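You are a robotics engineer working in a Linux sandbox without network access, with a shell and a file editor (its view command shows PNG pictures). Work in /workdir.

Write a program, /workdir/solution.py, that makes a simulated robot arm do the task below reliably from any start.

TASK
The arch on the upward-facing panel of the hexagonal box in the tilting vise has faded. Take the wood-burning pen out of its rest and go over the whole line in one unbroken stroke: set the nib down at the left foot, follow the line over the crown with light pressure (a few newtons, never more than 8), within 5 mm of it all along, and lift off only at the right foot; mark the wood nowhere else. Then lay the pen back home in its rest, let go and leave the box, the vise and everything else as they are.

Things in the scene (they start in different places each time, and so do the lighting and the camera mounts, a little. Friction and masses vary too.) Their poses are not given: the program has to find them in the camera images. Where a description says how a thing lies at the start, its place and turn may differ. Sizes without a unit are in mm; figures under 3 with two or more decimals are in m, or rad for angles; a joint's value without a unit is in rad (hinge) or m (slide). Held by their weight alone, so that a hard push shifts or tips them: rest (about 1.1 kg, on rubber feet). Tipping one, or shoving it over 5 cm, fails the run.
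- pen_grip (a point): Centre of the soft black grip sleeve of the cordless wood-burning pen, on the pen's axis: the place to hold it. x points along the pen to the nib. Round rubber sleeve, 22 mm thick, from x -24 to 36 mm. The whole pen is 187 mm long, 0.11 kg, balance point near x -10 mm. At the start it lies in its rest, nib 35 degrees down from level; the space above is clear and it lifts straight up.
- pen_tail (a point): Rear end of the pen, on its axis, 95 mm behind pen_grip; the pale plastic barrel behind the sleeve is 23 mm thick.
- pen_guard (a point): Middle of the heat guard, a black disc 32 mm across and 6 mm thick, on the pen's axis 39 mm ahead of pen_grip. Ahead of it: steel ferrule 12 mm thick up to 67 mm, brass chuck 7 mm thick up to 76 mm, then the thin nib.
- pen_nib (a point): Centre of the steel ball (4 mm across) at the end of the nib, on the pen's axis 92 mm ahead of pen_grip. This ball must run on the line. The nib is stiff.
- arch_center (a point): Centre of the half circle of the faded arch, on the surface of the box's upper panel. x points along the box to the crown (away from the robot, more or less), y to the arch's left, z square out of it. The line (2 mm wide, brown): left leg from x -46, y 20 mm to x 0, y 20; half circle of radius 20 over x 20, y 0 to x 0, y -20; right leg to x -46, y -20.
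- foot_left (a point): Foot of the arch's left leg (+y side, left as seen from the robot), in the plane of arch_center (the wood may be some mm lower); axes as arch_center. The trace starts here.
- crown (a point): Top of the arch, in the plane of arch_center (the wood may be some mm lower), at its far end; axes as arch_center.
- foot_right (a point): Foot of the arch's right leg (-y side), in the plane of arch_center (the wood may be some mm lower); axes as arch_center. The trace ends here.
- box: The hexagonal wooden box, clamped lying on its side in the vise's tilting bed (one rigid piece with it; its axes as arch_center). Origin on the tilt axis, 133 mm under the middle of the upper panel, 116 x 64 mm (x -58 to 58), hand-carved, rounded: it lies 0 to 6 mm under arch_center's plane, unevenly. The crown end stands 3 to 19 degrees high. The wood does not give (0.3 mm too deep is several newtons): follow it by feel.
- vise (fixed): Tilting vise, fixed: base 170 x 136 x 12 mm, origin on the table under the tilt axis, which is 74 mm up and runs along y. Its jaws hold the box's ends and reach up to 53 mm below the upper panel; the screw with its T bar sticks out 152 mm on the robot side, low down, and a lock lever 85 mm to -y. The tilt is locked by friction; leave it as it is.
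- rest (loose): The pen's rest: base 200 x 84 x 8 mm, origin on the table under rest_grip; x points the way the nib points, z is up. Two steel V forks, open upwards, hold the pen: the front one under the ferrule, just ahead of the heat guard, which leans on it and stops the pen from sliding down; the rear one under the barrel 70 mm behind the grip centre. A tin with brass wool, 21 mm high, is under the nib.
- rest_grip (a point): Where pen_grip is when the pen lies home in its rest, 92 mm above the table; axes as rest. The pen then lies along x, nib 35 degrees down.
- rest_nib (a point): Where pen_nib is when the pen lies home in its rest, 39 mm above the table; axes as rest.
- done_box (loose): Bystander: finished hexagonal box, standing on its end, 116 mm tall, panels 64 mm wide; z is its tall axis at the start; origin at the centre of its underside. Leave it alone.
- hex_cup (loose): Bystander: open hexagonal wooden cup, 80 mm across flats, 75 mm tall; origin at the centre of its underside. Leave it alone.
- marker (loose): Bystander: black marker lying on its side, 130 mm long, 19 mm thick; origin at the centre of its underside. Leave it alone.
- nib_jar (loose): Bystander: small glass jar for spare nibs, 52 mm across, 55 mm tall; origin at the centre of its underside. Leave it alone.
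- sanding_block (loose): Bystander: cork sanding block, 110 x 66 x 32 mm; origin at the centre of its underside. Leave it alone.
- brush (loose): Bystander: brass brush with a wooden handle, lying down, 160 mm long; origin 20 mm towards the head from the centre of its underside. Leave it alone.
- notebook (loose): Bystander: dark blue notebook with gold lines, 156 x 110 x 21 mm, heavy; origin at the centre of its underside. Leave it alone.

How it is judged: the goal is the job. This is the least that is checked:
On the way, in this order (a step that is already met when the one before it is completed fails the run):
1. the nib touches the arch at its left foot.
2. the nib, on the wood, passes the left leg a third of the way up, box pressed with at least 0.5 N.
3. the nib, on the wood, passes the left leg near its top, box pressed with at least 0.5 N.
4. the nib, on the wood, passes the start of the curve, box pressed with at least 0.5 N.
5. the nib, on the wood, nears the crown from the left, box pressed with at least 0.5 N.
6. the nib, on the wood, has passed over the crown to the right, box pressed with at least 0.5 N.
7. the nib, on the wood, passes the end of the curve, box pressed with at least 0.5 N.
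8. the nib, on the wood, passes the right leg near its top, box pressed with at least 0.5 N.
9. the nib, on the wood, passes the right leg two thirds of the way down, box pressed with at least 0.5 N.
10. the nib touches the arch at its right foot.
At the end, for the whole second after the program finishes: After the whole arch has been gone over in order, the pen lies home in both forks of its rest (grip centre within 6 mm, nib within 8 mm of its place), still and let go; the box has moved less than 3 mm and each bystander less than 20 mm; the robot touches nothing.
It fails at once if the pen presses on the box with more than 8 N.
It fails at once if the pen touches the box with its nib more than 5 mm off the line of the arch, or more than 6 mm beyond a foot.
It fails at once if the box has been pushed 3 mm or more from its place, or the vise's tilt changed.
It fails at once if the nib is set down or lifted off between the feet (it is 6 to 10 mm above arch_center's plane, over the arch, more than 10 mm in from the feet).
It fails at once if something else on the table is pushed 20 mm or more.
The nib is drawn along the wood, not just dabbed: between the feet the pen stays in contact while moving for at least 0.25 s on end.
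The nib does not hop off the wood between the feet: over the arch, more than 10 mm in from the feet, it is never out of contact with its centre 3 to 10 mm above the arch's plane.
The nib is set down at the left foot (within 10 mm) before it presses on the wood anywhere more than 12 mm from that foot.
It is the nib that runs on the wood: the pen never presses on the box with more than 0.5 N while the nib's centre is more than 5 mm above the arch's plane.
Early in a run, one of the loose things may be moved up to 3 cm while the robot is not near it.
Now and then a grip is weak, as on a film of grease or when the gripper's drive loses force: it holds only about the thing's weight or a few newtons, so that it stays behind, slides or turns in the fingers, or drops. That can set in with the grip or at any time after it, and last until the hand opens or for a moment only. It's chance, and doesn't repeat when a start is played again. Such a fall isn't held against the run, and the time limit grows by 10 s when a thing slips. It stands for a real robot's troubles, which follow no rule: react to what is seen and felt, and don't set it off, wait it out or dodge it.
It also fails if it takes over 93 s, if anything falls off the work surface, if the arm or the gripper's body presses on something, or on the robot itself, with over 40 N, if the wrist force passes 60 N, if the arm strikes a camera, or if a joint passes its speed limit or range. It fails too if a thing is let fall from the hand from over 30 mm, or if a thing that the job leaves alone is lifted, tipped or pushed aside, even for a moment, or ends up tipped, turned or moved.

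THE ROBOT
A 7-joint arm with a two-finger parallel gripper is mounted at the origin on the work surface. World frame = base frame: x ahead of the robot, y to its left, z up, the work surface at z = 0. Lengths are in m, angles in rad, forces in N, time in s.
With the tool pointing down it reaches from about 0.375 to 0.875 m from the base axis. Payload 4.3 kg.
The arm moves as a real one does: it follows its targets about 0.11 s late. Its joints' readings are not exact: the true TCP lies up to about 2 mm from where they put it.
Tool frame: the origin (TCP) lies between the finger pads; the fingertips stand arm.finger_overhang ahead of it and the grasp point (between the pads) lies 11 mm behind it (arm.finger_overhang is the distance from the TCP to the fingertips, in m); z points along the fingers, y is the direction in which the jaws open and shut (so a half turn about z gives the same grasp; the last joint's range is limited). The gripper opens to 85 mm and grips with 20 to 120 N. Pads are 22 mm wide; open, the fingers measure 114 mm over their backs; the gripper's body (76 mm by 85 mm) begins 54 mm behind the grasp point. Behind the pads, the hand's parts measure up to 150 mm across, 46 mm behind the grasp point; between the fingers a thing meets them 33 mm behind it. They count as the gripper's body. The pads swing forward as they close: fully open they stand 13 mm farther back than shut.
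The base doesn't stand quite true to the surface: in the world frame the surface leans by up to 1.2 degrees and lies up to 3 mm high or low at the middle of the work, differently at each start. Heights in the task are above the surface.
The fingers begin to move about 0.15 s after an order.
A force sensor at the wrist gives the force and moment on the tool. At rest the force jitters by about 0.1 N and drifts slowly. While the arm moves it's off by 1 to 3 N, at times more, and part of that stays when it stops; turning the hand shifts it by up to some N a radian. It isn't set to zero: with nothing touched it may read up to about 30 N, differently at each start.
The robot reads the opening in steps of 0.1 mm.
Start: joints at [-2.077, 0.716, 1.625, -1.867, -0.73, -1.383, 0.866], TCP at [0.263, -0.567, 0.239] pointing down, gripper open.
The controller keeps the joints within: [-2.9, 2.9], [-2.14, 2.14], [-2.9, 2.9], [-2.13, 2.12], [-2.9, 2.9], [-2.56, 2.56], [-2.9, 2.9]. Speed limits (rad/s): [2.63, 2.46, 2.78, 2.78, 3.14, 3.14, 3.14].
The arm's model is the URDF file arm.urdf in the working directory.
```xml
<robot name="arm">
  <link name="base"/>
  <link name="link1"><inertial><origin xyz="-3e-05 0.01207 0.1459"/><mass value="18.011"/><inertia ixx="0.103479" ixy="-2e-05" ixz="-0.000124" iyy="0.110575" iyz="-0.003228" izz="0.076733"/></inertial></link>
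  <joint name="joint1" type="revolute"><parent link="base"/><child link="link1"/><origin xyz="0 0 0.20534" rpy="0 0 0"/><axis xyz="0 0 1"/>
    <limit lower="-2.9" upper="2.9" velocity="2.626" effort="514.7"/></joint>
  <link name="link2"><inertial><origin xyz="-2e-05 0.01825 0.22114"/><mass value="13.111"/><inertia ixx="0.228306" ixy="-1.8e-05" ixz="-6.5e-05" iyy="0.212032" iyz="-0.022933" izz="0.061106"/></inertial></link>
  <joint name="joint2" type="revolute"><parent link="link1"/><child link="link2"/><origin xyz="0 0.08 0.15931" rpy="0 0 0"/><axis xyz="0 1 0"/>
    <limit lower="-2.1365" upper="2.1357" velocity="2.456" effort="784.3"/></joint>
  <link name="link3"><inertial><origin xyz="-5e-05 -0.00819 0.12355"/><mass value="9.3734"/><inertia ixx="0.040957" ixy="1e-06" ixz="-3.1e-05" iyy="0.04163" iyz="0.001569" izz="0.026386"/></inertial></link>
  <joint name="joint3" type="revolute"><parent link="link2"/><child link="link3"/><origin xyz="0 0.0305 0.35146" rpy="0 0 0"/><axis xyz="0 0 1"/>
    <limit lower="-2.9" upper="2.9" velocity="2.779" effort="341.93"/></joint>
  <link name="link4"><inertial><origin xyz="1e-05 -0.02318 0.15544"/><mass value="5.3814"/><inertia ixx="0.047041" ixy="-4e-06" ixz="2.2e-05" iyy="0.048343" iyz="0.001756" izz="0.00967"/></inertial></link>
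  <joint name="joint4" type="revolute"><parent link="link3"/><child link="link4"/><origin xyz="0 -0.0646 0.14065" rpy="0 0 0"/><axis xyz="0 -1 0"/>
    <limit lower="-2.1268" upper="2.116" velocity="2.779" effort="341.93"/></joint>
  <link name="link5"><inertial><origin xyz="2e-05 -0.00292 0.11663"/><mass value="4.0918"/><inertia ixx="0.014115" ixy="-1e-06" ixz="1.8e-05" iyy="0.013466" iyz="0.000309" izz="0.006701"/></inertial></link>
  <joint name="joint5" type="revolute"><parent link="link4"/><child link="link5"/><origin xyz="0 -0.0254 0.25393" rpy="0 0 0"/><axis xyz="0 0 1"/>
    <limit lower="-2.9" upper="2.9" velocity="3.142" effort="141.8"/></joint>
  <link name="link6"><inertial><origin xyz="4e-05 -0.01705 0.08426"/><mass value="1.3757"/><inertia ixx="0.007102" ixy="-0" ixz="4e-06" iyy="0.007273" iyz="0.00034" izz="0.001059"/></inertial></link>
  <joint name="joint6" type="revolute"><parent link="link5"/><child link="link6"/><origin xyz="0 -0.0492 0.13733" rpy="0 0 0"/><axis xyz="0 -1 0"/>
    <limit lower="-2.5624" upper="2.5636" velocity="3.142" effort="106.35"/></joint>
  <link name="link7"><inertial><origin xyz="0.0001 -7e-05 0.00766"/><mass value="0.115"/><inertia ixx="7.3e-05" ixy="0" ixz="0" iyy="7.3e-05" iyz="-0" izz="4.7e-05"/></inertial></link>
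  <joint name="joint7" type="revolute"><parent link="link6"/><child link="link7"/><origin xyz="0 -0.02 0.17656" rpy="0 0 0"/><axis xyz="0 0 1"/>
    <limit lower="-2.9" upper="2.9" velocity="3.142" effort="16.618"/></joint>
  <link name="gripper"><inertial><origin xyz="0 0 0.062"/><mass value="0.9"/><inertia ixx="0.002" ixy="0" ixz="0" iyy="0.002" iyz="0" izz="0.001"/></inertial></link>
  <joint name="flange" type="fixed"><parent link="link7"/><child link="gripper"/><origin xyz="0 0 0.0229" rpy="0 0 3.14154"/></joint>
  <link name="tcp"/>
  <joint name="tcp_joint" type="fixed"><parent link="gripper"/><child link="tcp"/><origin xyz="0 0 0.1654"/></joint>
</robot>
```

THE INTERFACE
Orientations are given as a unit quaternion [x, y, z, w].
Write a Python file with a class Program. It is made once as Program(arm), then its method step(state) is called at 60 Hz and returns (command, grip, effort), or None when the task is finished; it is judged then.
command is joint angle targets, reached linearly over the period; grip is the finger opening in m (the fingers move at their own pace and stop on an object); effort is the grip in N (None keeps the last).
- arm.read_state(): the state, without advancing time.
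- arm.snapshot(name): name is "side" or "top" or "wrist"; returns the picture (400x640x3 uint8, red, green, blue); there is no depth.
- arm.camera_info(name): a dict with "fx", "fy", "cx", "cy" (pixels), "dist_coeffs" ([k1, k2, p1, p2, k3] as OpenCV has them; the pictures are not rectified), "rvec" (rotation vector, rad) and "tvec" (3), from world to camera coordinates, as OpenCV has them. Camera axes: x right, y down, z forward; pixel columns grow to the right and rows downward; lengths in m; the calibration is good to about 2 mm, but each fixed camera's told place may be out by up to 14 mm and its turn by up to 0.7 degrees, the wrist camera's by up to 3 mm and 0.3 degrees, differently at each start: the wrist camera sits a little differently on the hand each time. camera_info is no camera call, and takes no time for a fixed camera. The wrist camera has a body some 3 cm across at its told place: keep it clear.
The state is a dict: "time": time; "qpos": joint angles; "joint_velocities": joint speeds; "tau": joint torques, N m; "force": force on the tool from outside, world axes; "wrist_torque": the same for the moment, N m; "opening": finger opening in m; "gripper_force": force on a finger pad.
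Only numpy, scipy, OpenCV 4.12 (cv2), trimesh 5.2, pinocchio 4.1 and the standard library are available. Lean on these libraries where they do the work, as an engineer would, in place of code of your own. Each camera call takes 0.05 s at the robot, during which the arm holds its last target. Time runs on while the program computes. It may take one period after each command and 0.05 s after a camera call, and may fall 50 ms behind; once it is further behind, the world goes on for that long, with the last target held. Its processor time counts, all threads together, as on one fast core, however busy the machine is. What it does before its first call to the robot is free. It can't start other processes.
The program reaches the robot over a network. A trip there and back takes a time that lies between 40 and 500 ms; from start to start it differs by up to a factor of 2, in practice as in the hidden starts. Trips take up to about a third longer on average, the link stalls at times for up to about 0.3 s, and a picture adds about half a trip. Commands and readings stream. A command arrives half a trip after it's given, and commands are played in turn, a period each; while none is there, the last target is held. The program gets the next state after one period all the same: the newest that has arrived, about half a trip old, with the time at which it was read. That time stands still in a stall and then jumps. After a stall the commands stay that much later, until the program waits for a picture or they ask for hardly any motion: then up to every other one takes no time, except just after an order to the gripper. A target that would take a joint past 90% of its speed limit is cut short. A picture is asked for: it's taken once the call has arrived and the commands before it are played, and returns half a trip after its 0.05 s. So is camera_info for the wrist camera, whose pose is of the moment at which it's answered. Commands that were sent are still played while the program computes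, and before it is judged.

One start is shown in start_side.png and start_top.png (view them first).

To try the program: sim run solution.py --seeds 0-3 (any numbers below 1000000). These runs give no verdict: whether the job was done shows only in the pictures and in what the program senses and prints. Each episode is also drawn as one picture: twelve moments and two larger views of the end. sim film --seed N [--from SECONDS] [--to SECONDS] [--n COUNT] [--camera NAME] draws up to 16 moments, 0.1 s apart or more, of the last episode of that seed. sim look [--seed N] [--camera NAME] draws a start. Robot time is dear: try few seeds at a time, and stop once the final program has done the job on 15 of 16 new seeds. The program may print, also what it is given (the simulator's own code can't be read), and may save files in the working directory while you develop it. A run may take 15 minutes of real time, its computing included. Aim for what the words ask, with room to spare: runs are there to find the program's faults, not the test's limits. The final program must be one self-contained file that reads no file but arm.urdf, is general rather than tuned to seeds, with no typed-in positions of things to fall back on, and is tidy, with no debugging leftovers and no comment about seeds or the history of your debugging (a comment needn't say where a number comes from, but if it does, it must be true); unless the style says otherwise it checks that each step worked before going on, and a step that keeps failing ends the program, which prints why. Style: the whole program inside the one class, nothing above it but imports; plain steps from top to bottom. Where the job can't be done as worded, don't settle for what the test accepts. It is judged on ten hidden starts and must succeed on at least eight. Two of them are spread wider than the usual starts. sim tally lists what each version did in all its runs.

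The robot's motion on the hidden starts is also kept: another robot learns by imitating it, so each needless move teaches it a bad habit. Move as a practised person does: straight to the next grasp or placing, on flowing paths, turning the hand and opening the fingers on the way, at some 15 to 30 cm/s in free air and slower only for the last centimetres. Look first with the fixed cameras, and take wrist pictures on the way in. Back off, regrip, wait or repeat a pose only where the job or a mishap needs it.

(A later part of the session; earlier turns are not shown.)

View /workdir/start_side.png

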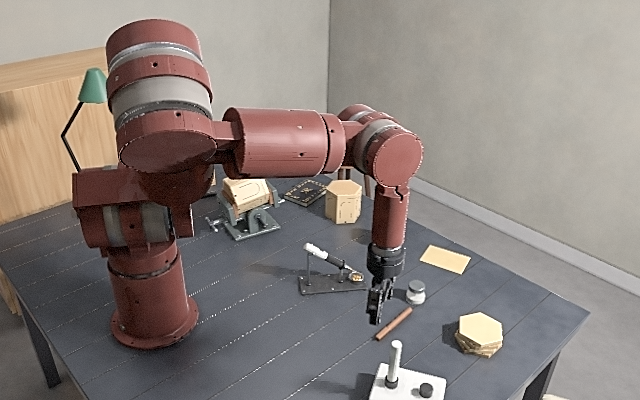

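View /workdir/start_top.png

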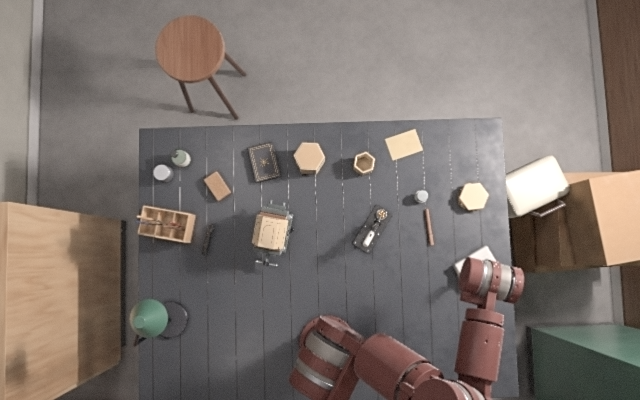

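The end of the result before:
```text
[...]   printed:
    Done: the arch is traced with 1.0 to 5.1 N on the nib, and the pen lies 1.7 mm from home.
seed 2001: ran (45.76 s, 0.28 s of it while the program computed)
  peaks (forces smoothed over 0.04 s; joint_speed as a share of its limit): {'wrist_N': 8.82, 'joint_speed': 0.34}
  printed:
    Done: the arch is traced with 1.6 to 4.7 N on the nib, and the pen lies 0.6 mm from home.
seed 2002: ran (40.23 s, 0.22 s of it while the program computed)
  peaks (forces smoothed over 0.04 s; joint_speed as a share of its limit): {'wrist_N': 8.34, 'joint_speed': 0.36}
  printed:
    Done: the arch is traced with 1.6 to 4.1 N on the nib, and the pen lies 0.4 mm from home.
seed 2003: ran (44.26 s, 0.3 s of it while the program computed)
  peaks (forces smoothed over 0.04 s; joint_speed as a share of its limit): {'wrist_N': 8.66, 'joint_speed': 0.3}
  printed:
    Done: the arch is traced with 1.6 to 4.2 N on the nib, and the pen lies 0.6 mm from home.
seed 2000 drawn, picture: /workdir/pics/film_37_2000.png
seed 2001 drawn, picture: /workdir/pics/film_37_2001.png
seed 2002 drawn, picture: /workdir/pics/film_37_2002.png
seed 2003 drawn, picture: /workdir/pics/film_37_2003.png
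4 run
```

```bash
cd /workdir && sim film --seed 2000 --from 17 --to 37 --n 12 --camera wrist; sim film --seed 2001 --from 18 --to 38 --n 12 --camera wrist
```

```text
picture: /workdir/pics/part_3_2000.png
picture: /workdir/pics/part_4_2001.png
```

View /workdir/pics/part_3_2000.png

View /workdir/pics/part_4_2001.png

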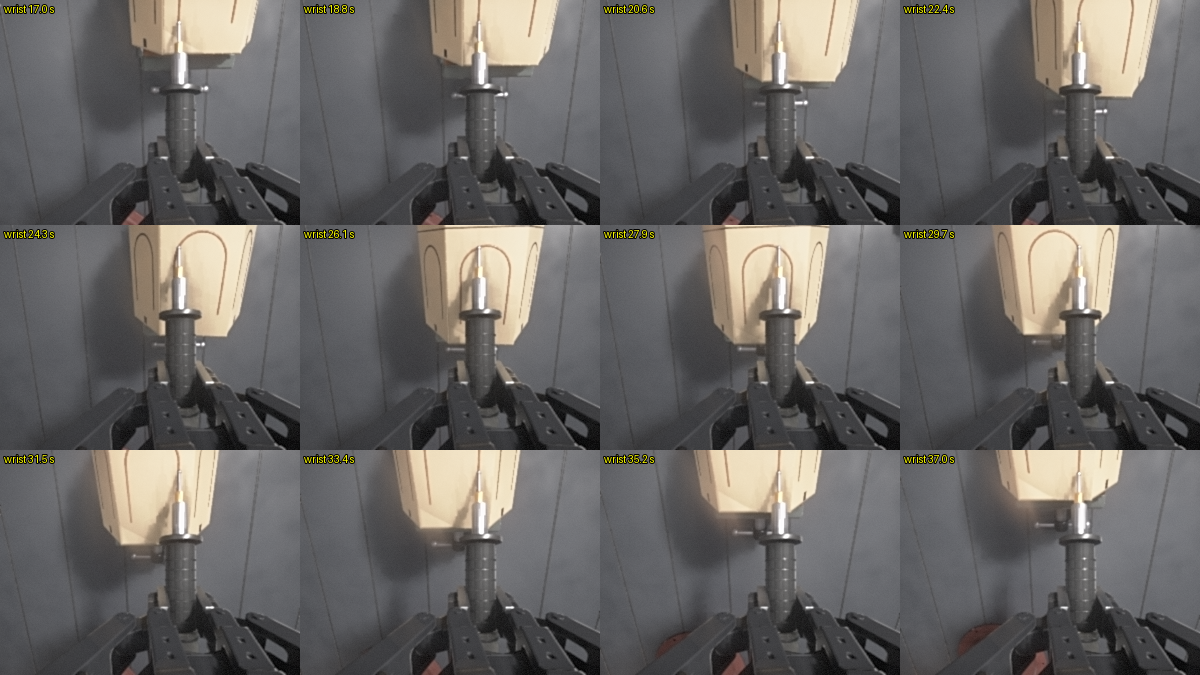

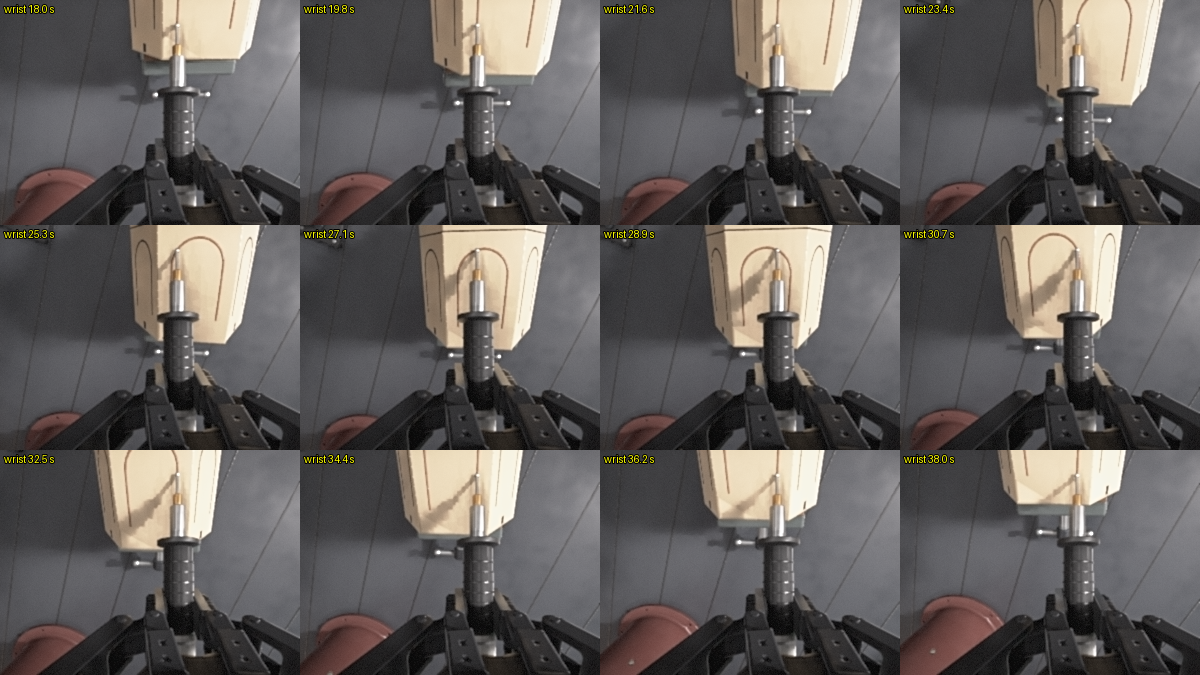

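```bash
cd /workdir && sim run solution.py --seeds 2004-2009
```

```text
seed 2004: ran (42.06 s, 0.29 s of it while the program computed)
  peaks (forces smoothed over 0.04 s; joint_speed as a share of its limit): {'wrist_N': 7.99, 'joint_speed': 0.28}
  printed:
    Done: the arch is traced with 1.7 to 4.1 N on the nib, and the pen lies 0.5 mm from home.
seed 2005: ran (38.41 s, 0.28 s of it while the program computed)
  peaks (forces smoothed over 0.04 s; joint_speed as a share of its limit): {'wrist_N': 9.38, 'joint_speed': 0.39}
  printed:
    Done: the arch is traced with 1.7 to 4.3 N on the nib, and the pen lies 2.7 mm from home.
seed 2006: ran (39.7 s, 0.34 s of it while the program computed)
  peaks (forces smoothed over 0.04 s; joint_speed as a share of its limit): {'wrist_N': 6.83, 'joint_speed': 0.52}
  printed:
    Done: the arch is traced with 1.4 to 4.2 N on the nib, and the pen lies 1.0 mm from home.
seed 2007: ran (43.21 s, 0.29 s of it while the program computed)
  peaks (forces smoothed over 0.04 s; joint_speed as a share of its limit): {'wrist_N': 3.61, 'joint_speed': 0.4}
  printed:
    Done: the arch is traced with 1.4 to 5.2 N on the nib, and the pen lies 0.9 mm from home.
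seed 2008: ran (41.31 s, 0.22 s of it while the program computed)
  peaks (forces smoothed over 0.04 s; joint_speed as a share of its limit): {'wrist_N': 8.24, 'joint_speed': 0.31}
  printed:
    Done: the arch is traced with 1.1 to 4.2 N on the nib, and the pen lies 0.7 mm from home.
seed 2009: ran (39.86 s, 0.14 s of it while the program computed)
  peaks (forces smoothed over 0.04 s; joint_speed as a share of its limit): {'wrist_N': 9.9, 'joint_speed': 0.48}
  printed:
    Done: the arch is traced with 1.1 to 4.5 N on the nib, and the pen lies 0.8 mm from home.
seed 2004 drawn, picture: /workdir/pics/film_43_2004.png
seed 2005 drawn, picture: /workdir/pics/film_43_2005.png
seed 2006 drawn, picture: /workdir/pics/film_43_2006.png
seed 2007 drawn, picture: /workdir/pics/film_43_2007.png
seed 2008 drawn, picture: /workdir/pics/film_43_2008.png
seed 2009 drawn, picture: /workdir/pics/film_43_2009.png
6 run
```

```bash
cd /workdir && sim run solution.py --seeds 2010-2015
```

```text
seed 2010: ran (11.12 s, 0.18 s of it while the program computed)
  peaks (forces smoothed over 0.04 s; joint_speed as a share of its limit): {'wrist_N': 1.66, 'joint_speed': 0.39}
  printed:
    Stopped: the pen and its rest were not found.
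seed 2011: ran (40.51 s, 0.3 s of it while the program computed)
  peaks (forces smoothed over 0.04 s; joint_speed as a share of its limit): {'wrist_N': 9.35, 'joint_speed': 0.35}
  printed:
    Done: the arch is traced with 1.6 to 4.0 N on the nib, and the pen lies 0.3 mm from home.
seed 2012: ran (39.92 s, 0.28 s of it while the program computed)
  peaks (forces smoothed over 0.04 s; joint_speed as a share of its limit): {'wrist_N': 7.24, 'joint_speed': 0.43}
  printed:
    Done: the arch is traced with 1.7 to 4.0 N on the nib, and the pen lies 0.9 mm from home.
seed 2013: ran (40.43 s, 0.28 s of it while the program computed)
  peaks (forces smoothed over 0.04 s; joint_speed as a share of its limit): {'wrist_N': 8.24, 'joint_speed': 0.34}
  printed:
    Done: the arch is traced with 1.4 to 4.2 N on the nib, and the pen lies 1.0 mm from home.
seed 2014: ran (40.63 s, 0.23 s of it while the program computed)
  peaks (forces smoothed over 0.04 s; joint_speed as a share of its limit): {'wrist_N': 5.65, 'joint_speed': 0.39}
  printed:
    Done: the arch is traced with 1.6 to 3.9 N on the nib, and the pen lies 0.7 mm from home.
seed 2015: ran (41.42 s, 0.23 s of it while the program computed)
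  peaks (forces smoothed over 0.04 s; joint_speed as a share of its limit): {'wrist_N': 7.32, 'joint_speed': 0.32}
  printed:
    Done: the arch is traced with 1.2 to 4.2 N on the nib, and the pen lies 1.0 mm from home.
seed 2010 drawn, picture: /workdir/pics/film_49_2010.png
seed 2011 drawn, picture: /workdir/pics/film_49_2011.png
seed 2012 drawn, picture: /workdir/pics/film_49_2012.png
seed 2013 drawn, picture: /workdir/pics/film_49_2013.png
seed 2014 drawn, picture: /workdir/pics/film_49_2014.png
seed 2015 drawn, picture: /workdir/pics/film_49_2015.png
6 run
```

View /workdir/pics/film_49_2010.png

```bash
cd /workdir && sim film --seed 2010 --from 2 --to 11 --n 12 --camera wrist; sim look --seed 2010 --camera top; cat ttop.py
```

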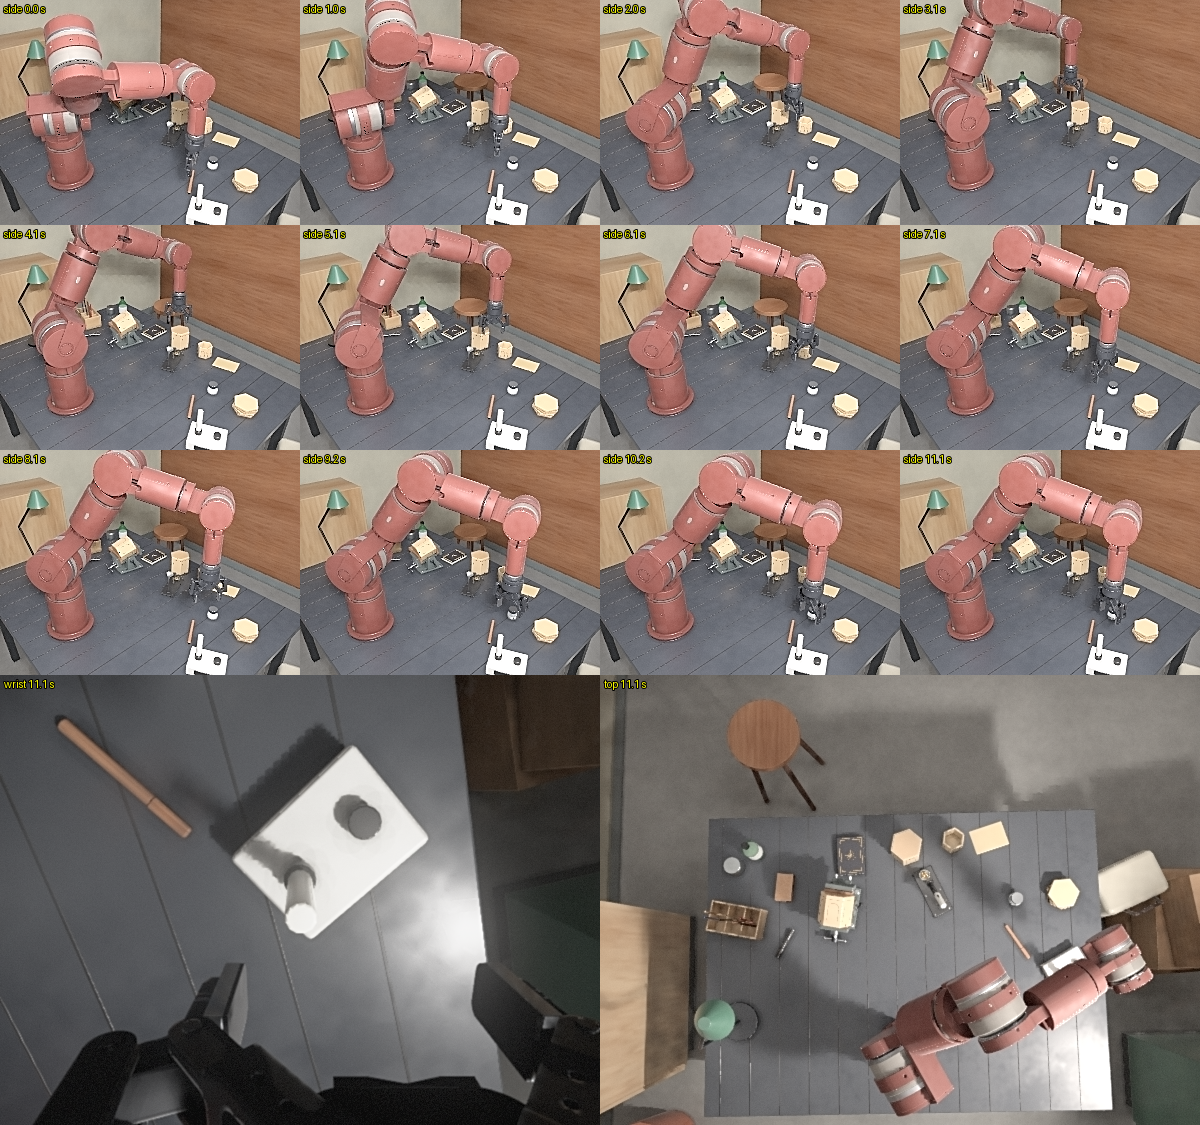

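```text
picture: /workdir/pics/part_5_2010.png
picture: /workdir/pics/look_145.png
from off import *
import sys
info=pickle.load(open(sorted(glob.glob('d/probe*'))[0],'rb'))['top'][1]
p=mk(); out=[]; bp=p.best_place; M=[]
def best(pl,sc,*a,**k):
    b=pl[sc.argmax()]; M.append((10*sc.max(),10*sc[np.hypot(*(pl-b).T[:2])>.07].max())); return bp(pl,sc,*a,**k)
p.best_place=best
a=int(sys.argv[1])
for i in range(a,a+48):
    b=cv2.imread(f'looks/top_{i}.png'); t=time.process_time(); v=view(p,dict(image=b[...,::-1],info=info,pose=p.camera_pose(info)))
    p.wrist_info=None; n=len(M); g=p.spot_pens(v,p.pen_in_rest,p.loaded_rest_score,1.745); del M[n+1:]
    for P in (g[0],p.raised(p.spot_box(v),.2)):
        q=p.project(v,p.apply(P,np.array([[-.06,0,0],[.06,0,0]]))).round().astype(int); cv2.arrowedLine(b,q[0],q[1],(0,0,255))
    out.append(b[130:300,190:450])
    if M[-2][1]>.5*M[-2][0] or M[-1][1]>.65*M[-1][0]: print(i,np.round(M[-2:],2).ravel())
print(time.process_time()-t,np.min(M[::2],0),np.max(M[::2],0),np.min(M[1::2],0),np.max(M[1::2],0))
cv2.imwrite('m.png',np.vstack([np.hstack(out[i:i+6]) for i in range(0,48,6)]))
```

View /workdir/pics/part_5_2010.png

View /workdir/pics/look_145.png

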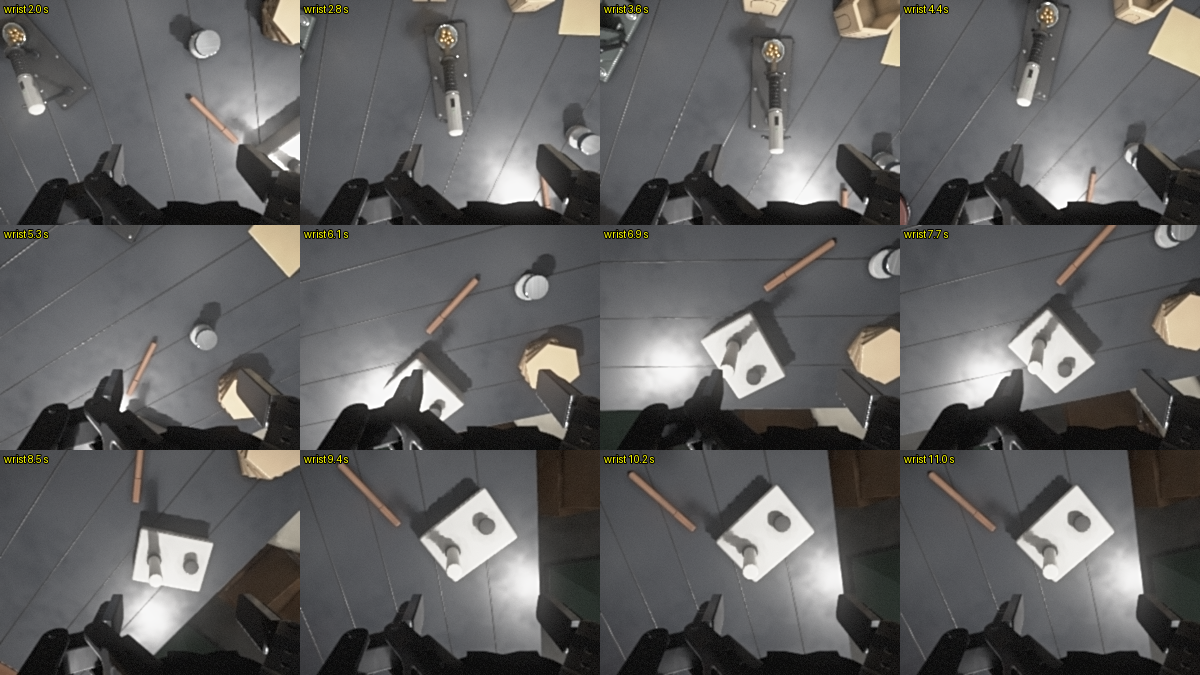

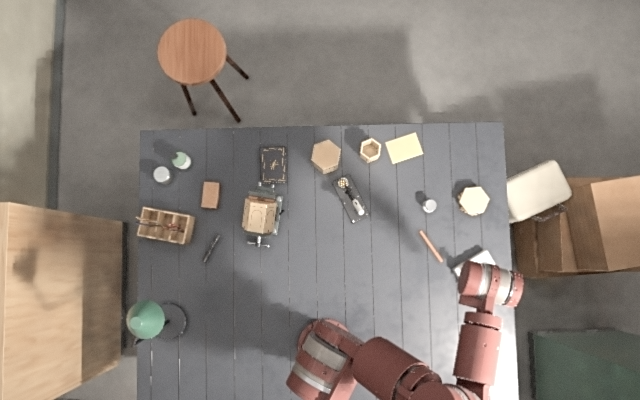

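```bash
cd /workdir && cat > mont.py <<'P'
import subprocess,cv2,glob,numpy as np
T={2002:40.23,2003:44.26,2004:42.06,2005:38.41,2006:39.7,2007:43.21,2008:41.31,2009:39.86,2011:40.51,2012:39.92,2013:40.43,2014:40.63,2015:41.42}
rows=[]
for s,t in T.items():
    e=t-6.6-(t-39.5)*.3
    f=subprocess.run(f'sim film --seed {s} --from {e-19:.1f} --to {e:.1f} --n 12 --camera wrist',shell=True,capture_output=True,text=True).stdout.split()[-1]
    im=cv2.imread(f); r=np.hstack([im[225*(k//4)+12:225*(k//4)+52,300*(k%4)+152:300*(k%4)+206] for k in range(12)])
    r=cv2.resize(r,None,fx=2.8,fy=2.8,interpolation=cv2.INTER_CUBIC); cv2.putText(r,str(s),(2,105),0,.5,(255,0,0),1); r[-2:]=0; rows.append(r)
cv2.imwrite('m.png',np.vstack(rows))
E=[]
for s in [2000,2001]+list(T):
    im=cv2.imread(glob.glob(f'pics/film_*_{s}.png')[0]); r=np.hstack([im[675:1035,250:430],im[740:1100,740:1060]]); cv2.putText(r,str(s),(2,350),0,.7,(0,255,255),2); E.append(cv2.resize(r,None,fx=.75,fy=.75,interpolation=cv2.INTER_AREA))
cv2.imwrite('p.png',np.vstack([np.hstack(E[i:i+5]) for i in (0,5,10)]))
P
python mont.py; sim tally | tail -30
```

View /workdir/m.png

View /workdir/p.png

```text
versions 1-11: 19 runs
version 12, dev.py: 1 runs, on seeds 5; peak wrist force 8 N, highest fall 214 mm, largest shift of a thing to be left alone 0 mm
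version 13, dev.py: 1 runs, on seeds 5; peak wrist force 22 N, highest fall 181 mm, largest shift of a thing to be left alone 0 mm
version 14, dev.py: 1 runs, on seeds 6; peak wrist force 9 N, highest fall 0 mm, largest shift of a thing to be left alone 0 mm
version 15, dev.py: 1 runs, on seeds 3; peak wrist force 9 N, highest fall 0 mm, largest shift of a thing to be left alone 0 mm
version 16, dev.py: 1 runs, on seeds 3; peak wrist force 8 N, highest fall 0 mm, largest shift of a thing to be left alone 0 mm
version 17, dev.py: 1 runs, on seeds 5; peak wrist force 8 N, highest fall 95 mm, largest shift of a thing to be left alone 0 mm
version 18, dev.py: 1 runs, on seeds 8; peak wrist force 11 N, highest fall 1 mm, largest shift of a thing to be left alone 0 mm
version 19, dev.py: 1 runs, on seeds 7; peak wrist force 20 N, highest fall 6 mm, largest shift of a thing to be left alone 0 mm
version 20, dev.py: 1 runs, on seeds 9; peak wrist force 9 N, highest fall 0 mm, largest shift of a thing to be left alone 0 mm
version 21, dev.py: 1 runs, on seeds 10; peak wrist force 6 N, highest fall 0 mm, largest shift of a thing to be left alone 0 mm
version 22, dev.py: 4 runs, on seeds 1000-1003; peak wrist force 16 N, highest fall 0 mm, largest shift of a thing to be left alone 0 mm
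version 23, solution.py as it stands: 16 runs, on seeds 2000-2015; peak wrist force 10 N, highest fall 1 mm, largest shift of a thing to be left alone 0 mm
```

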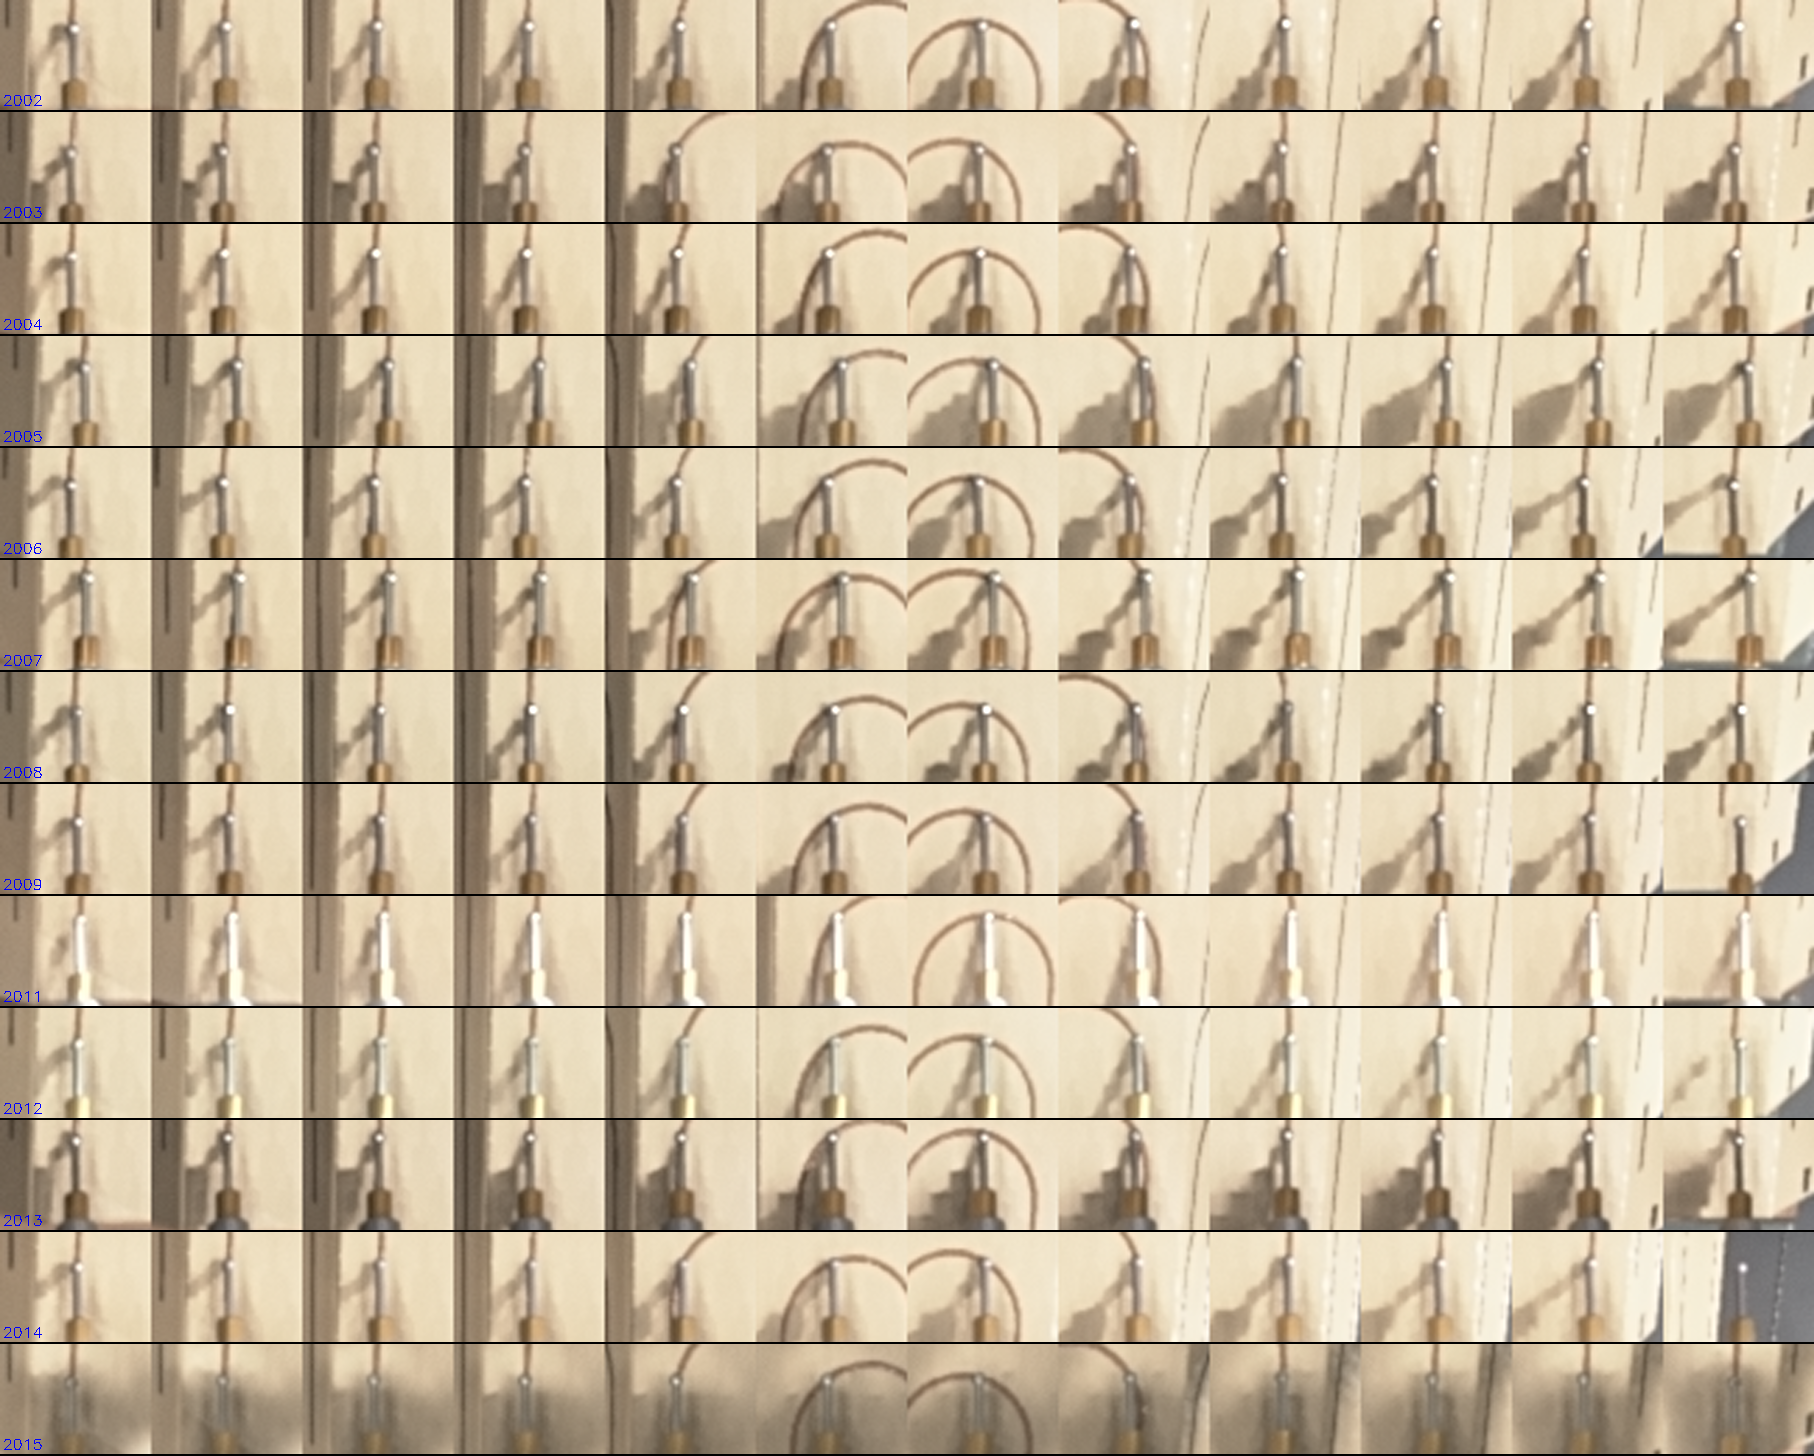

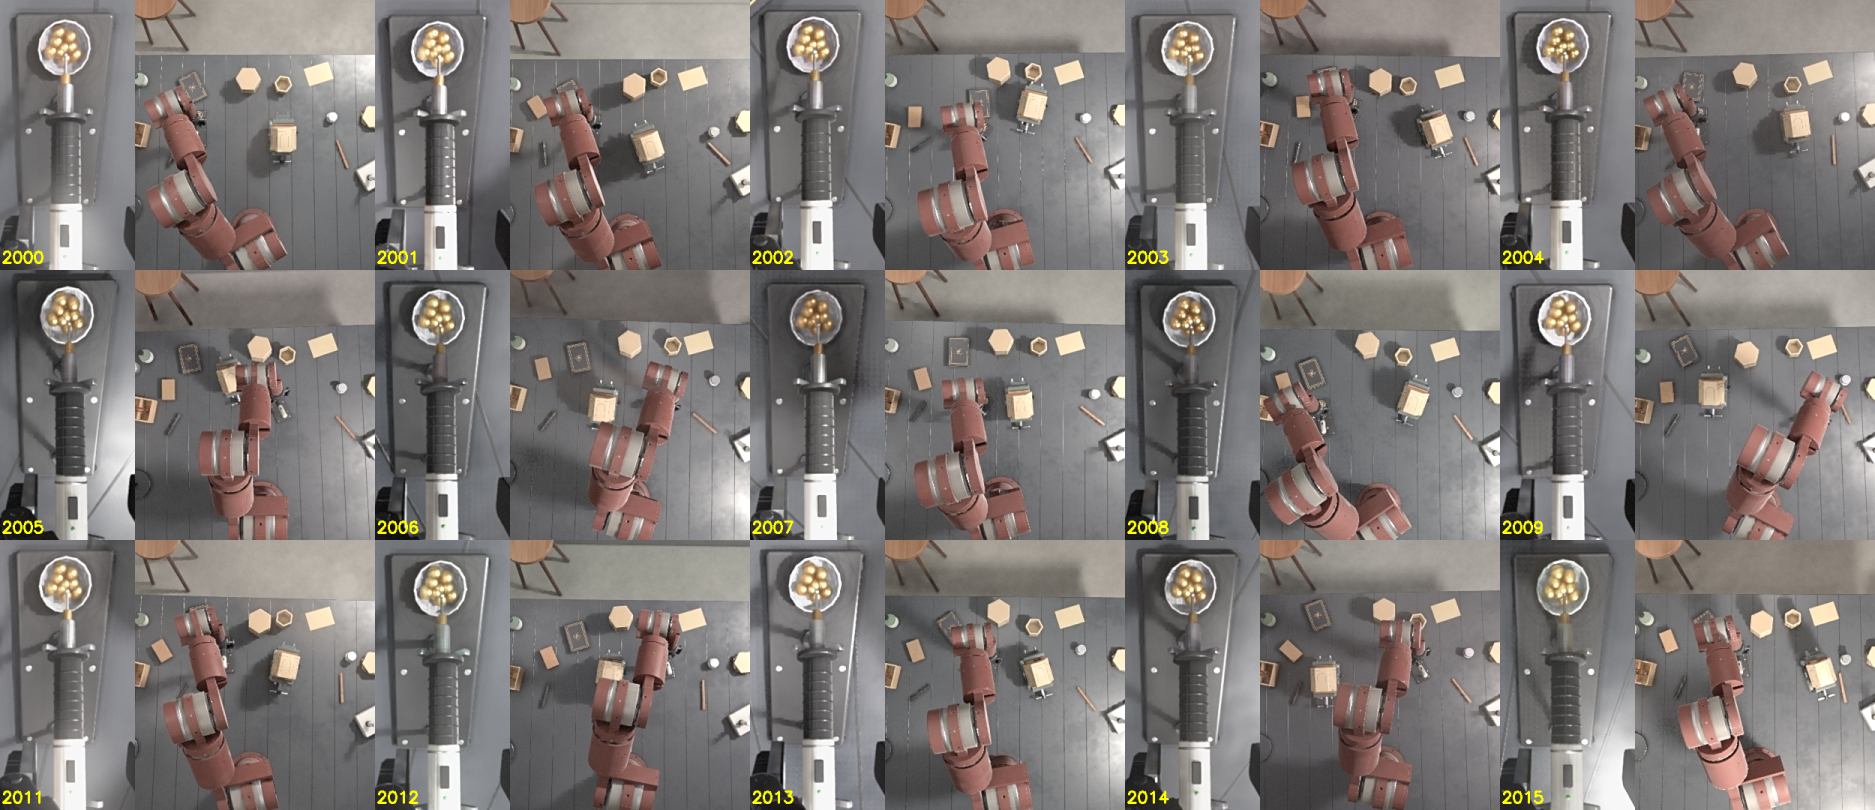

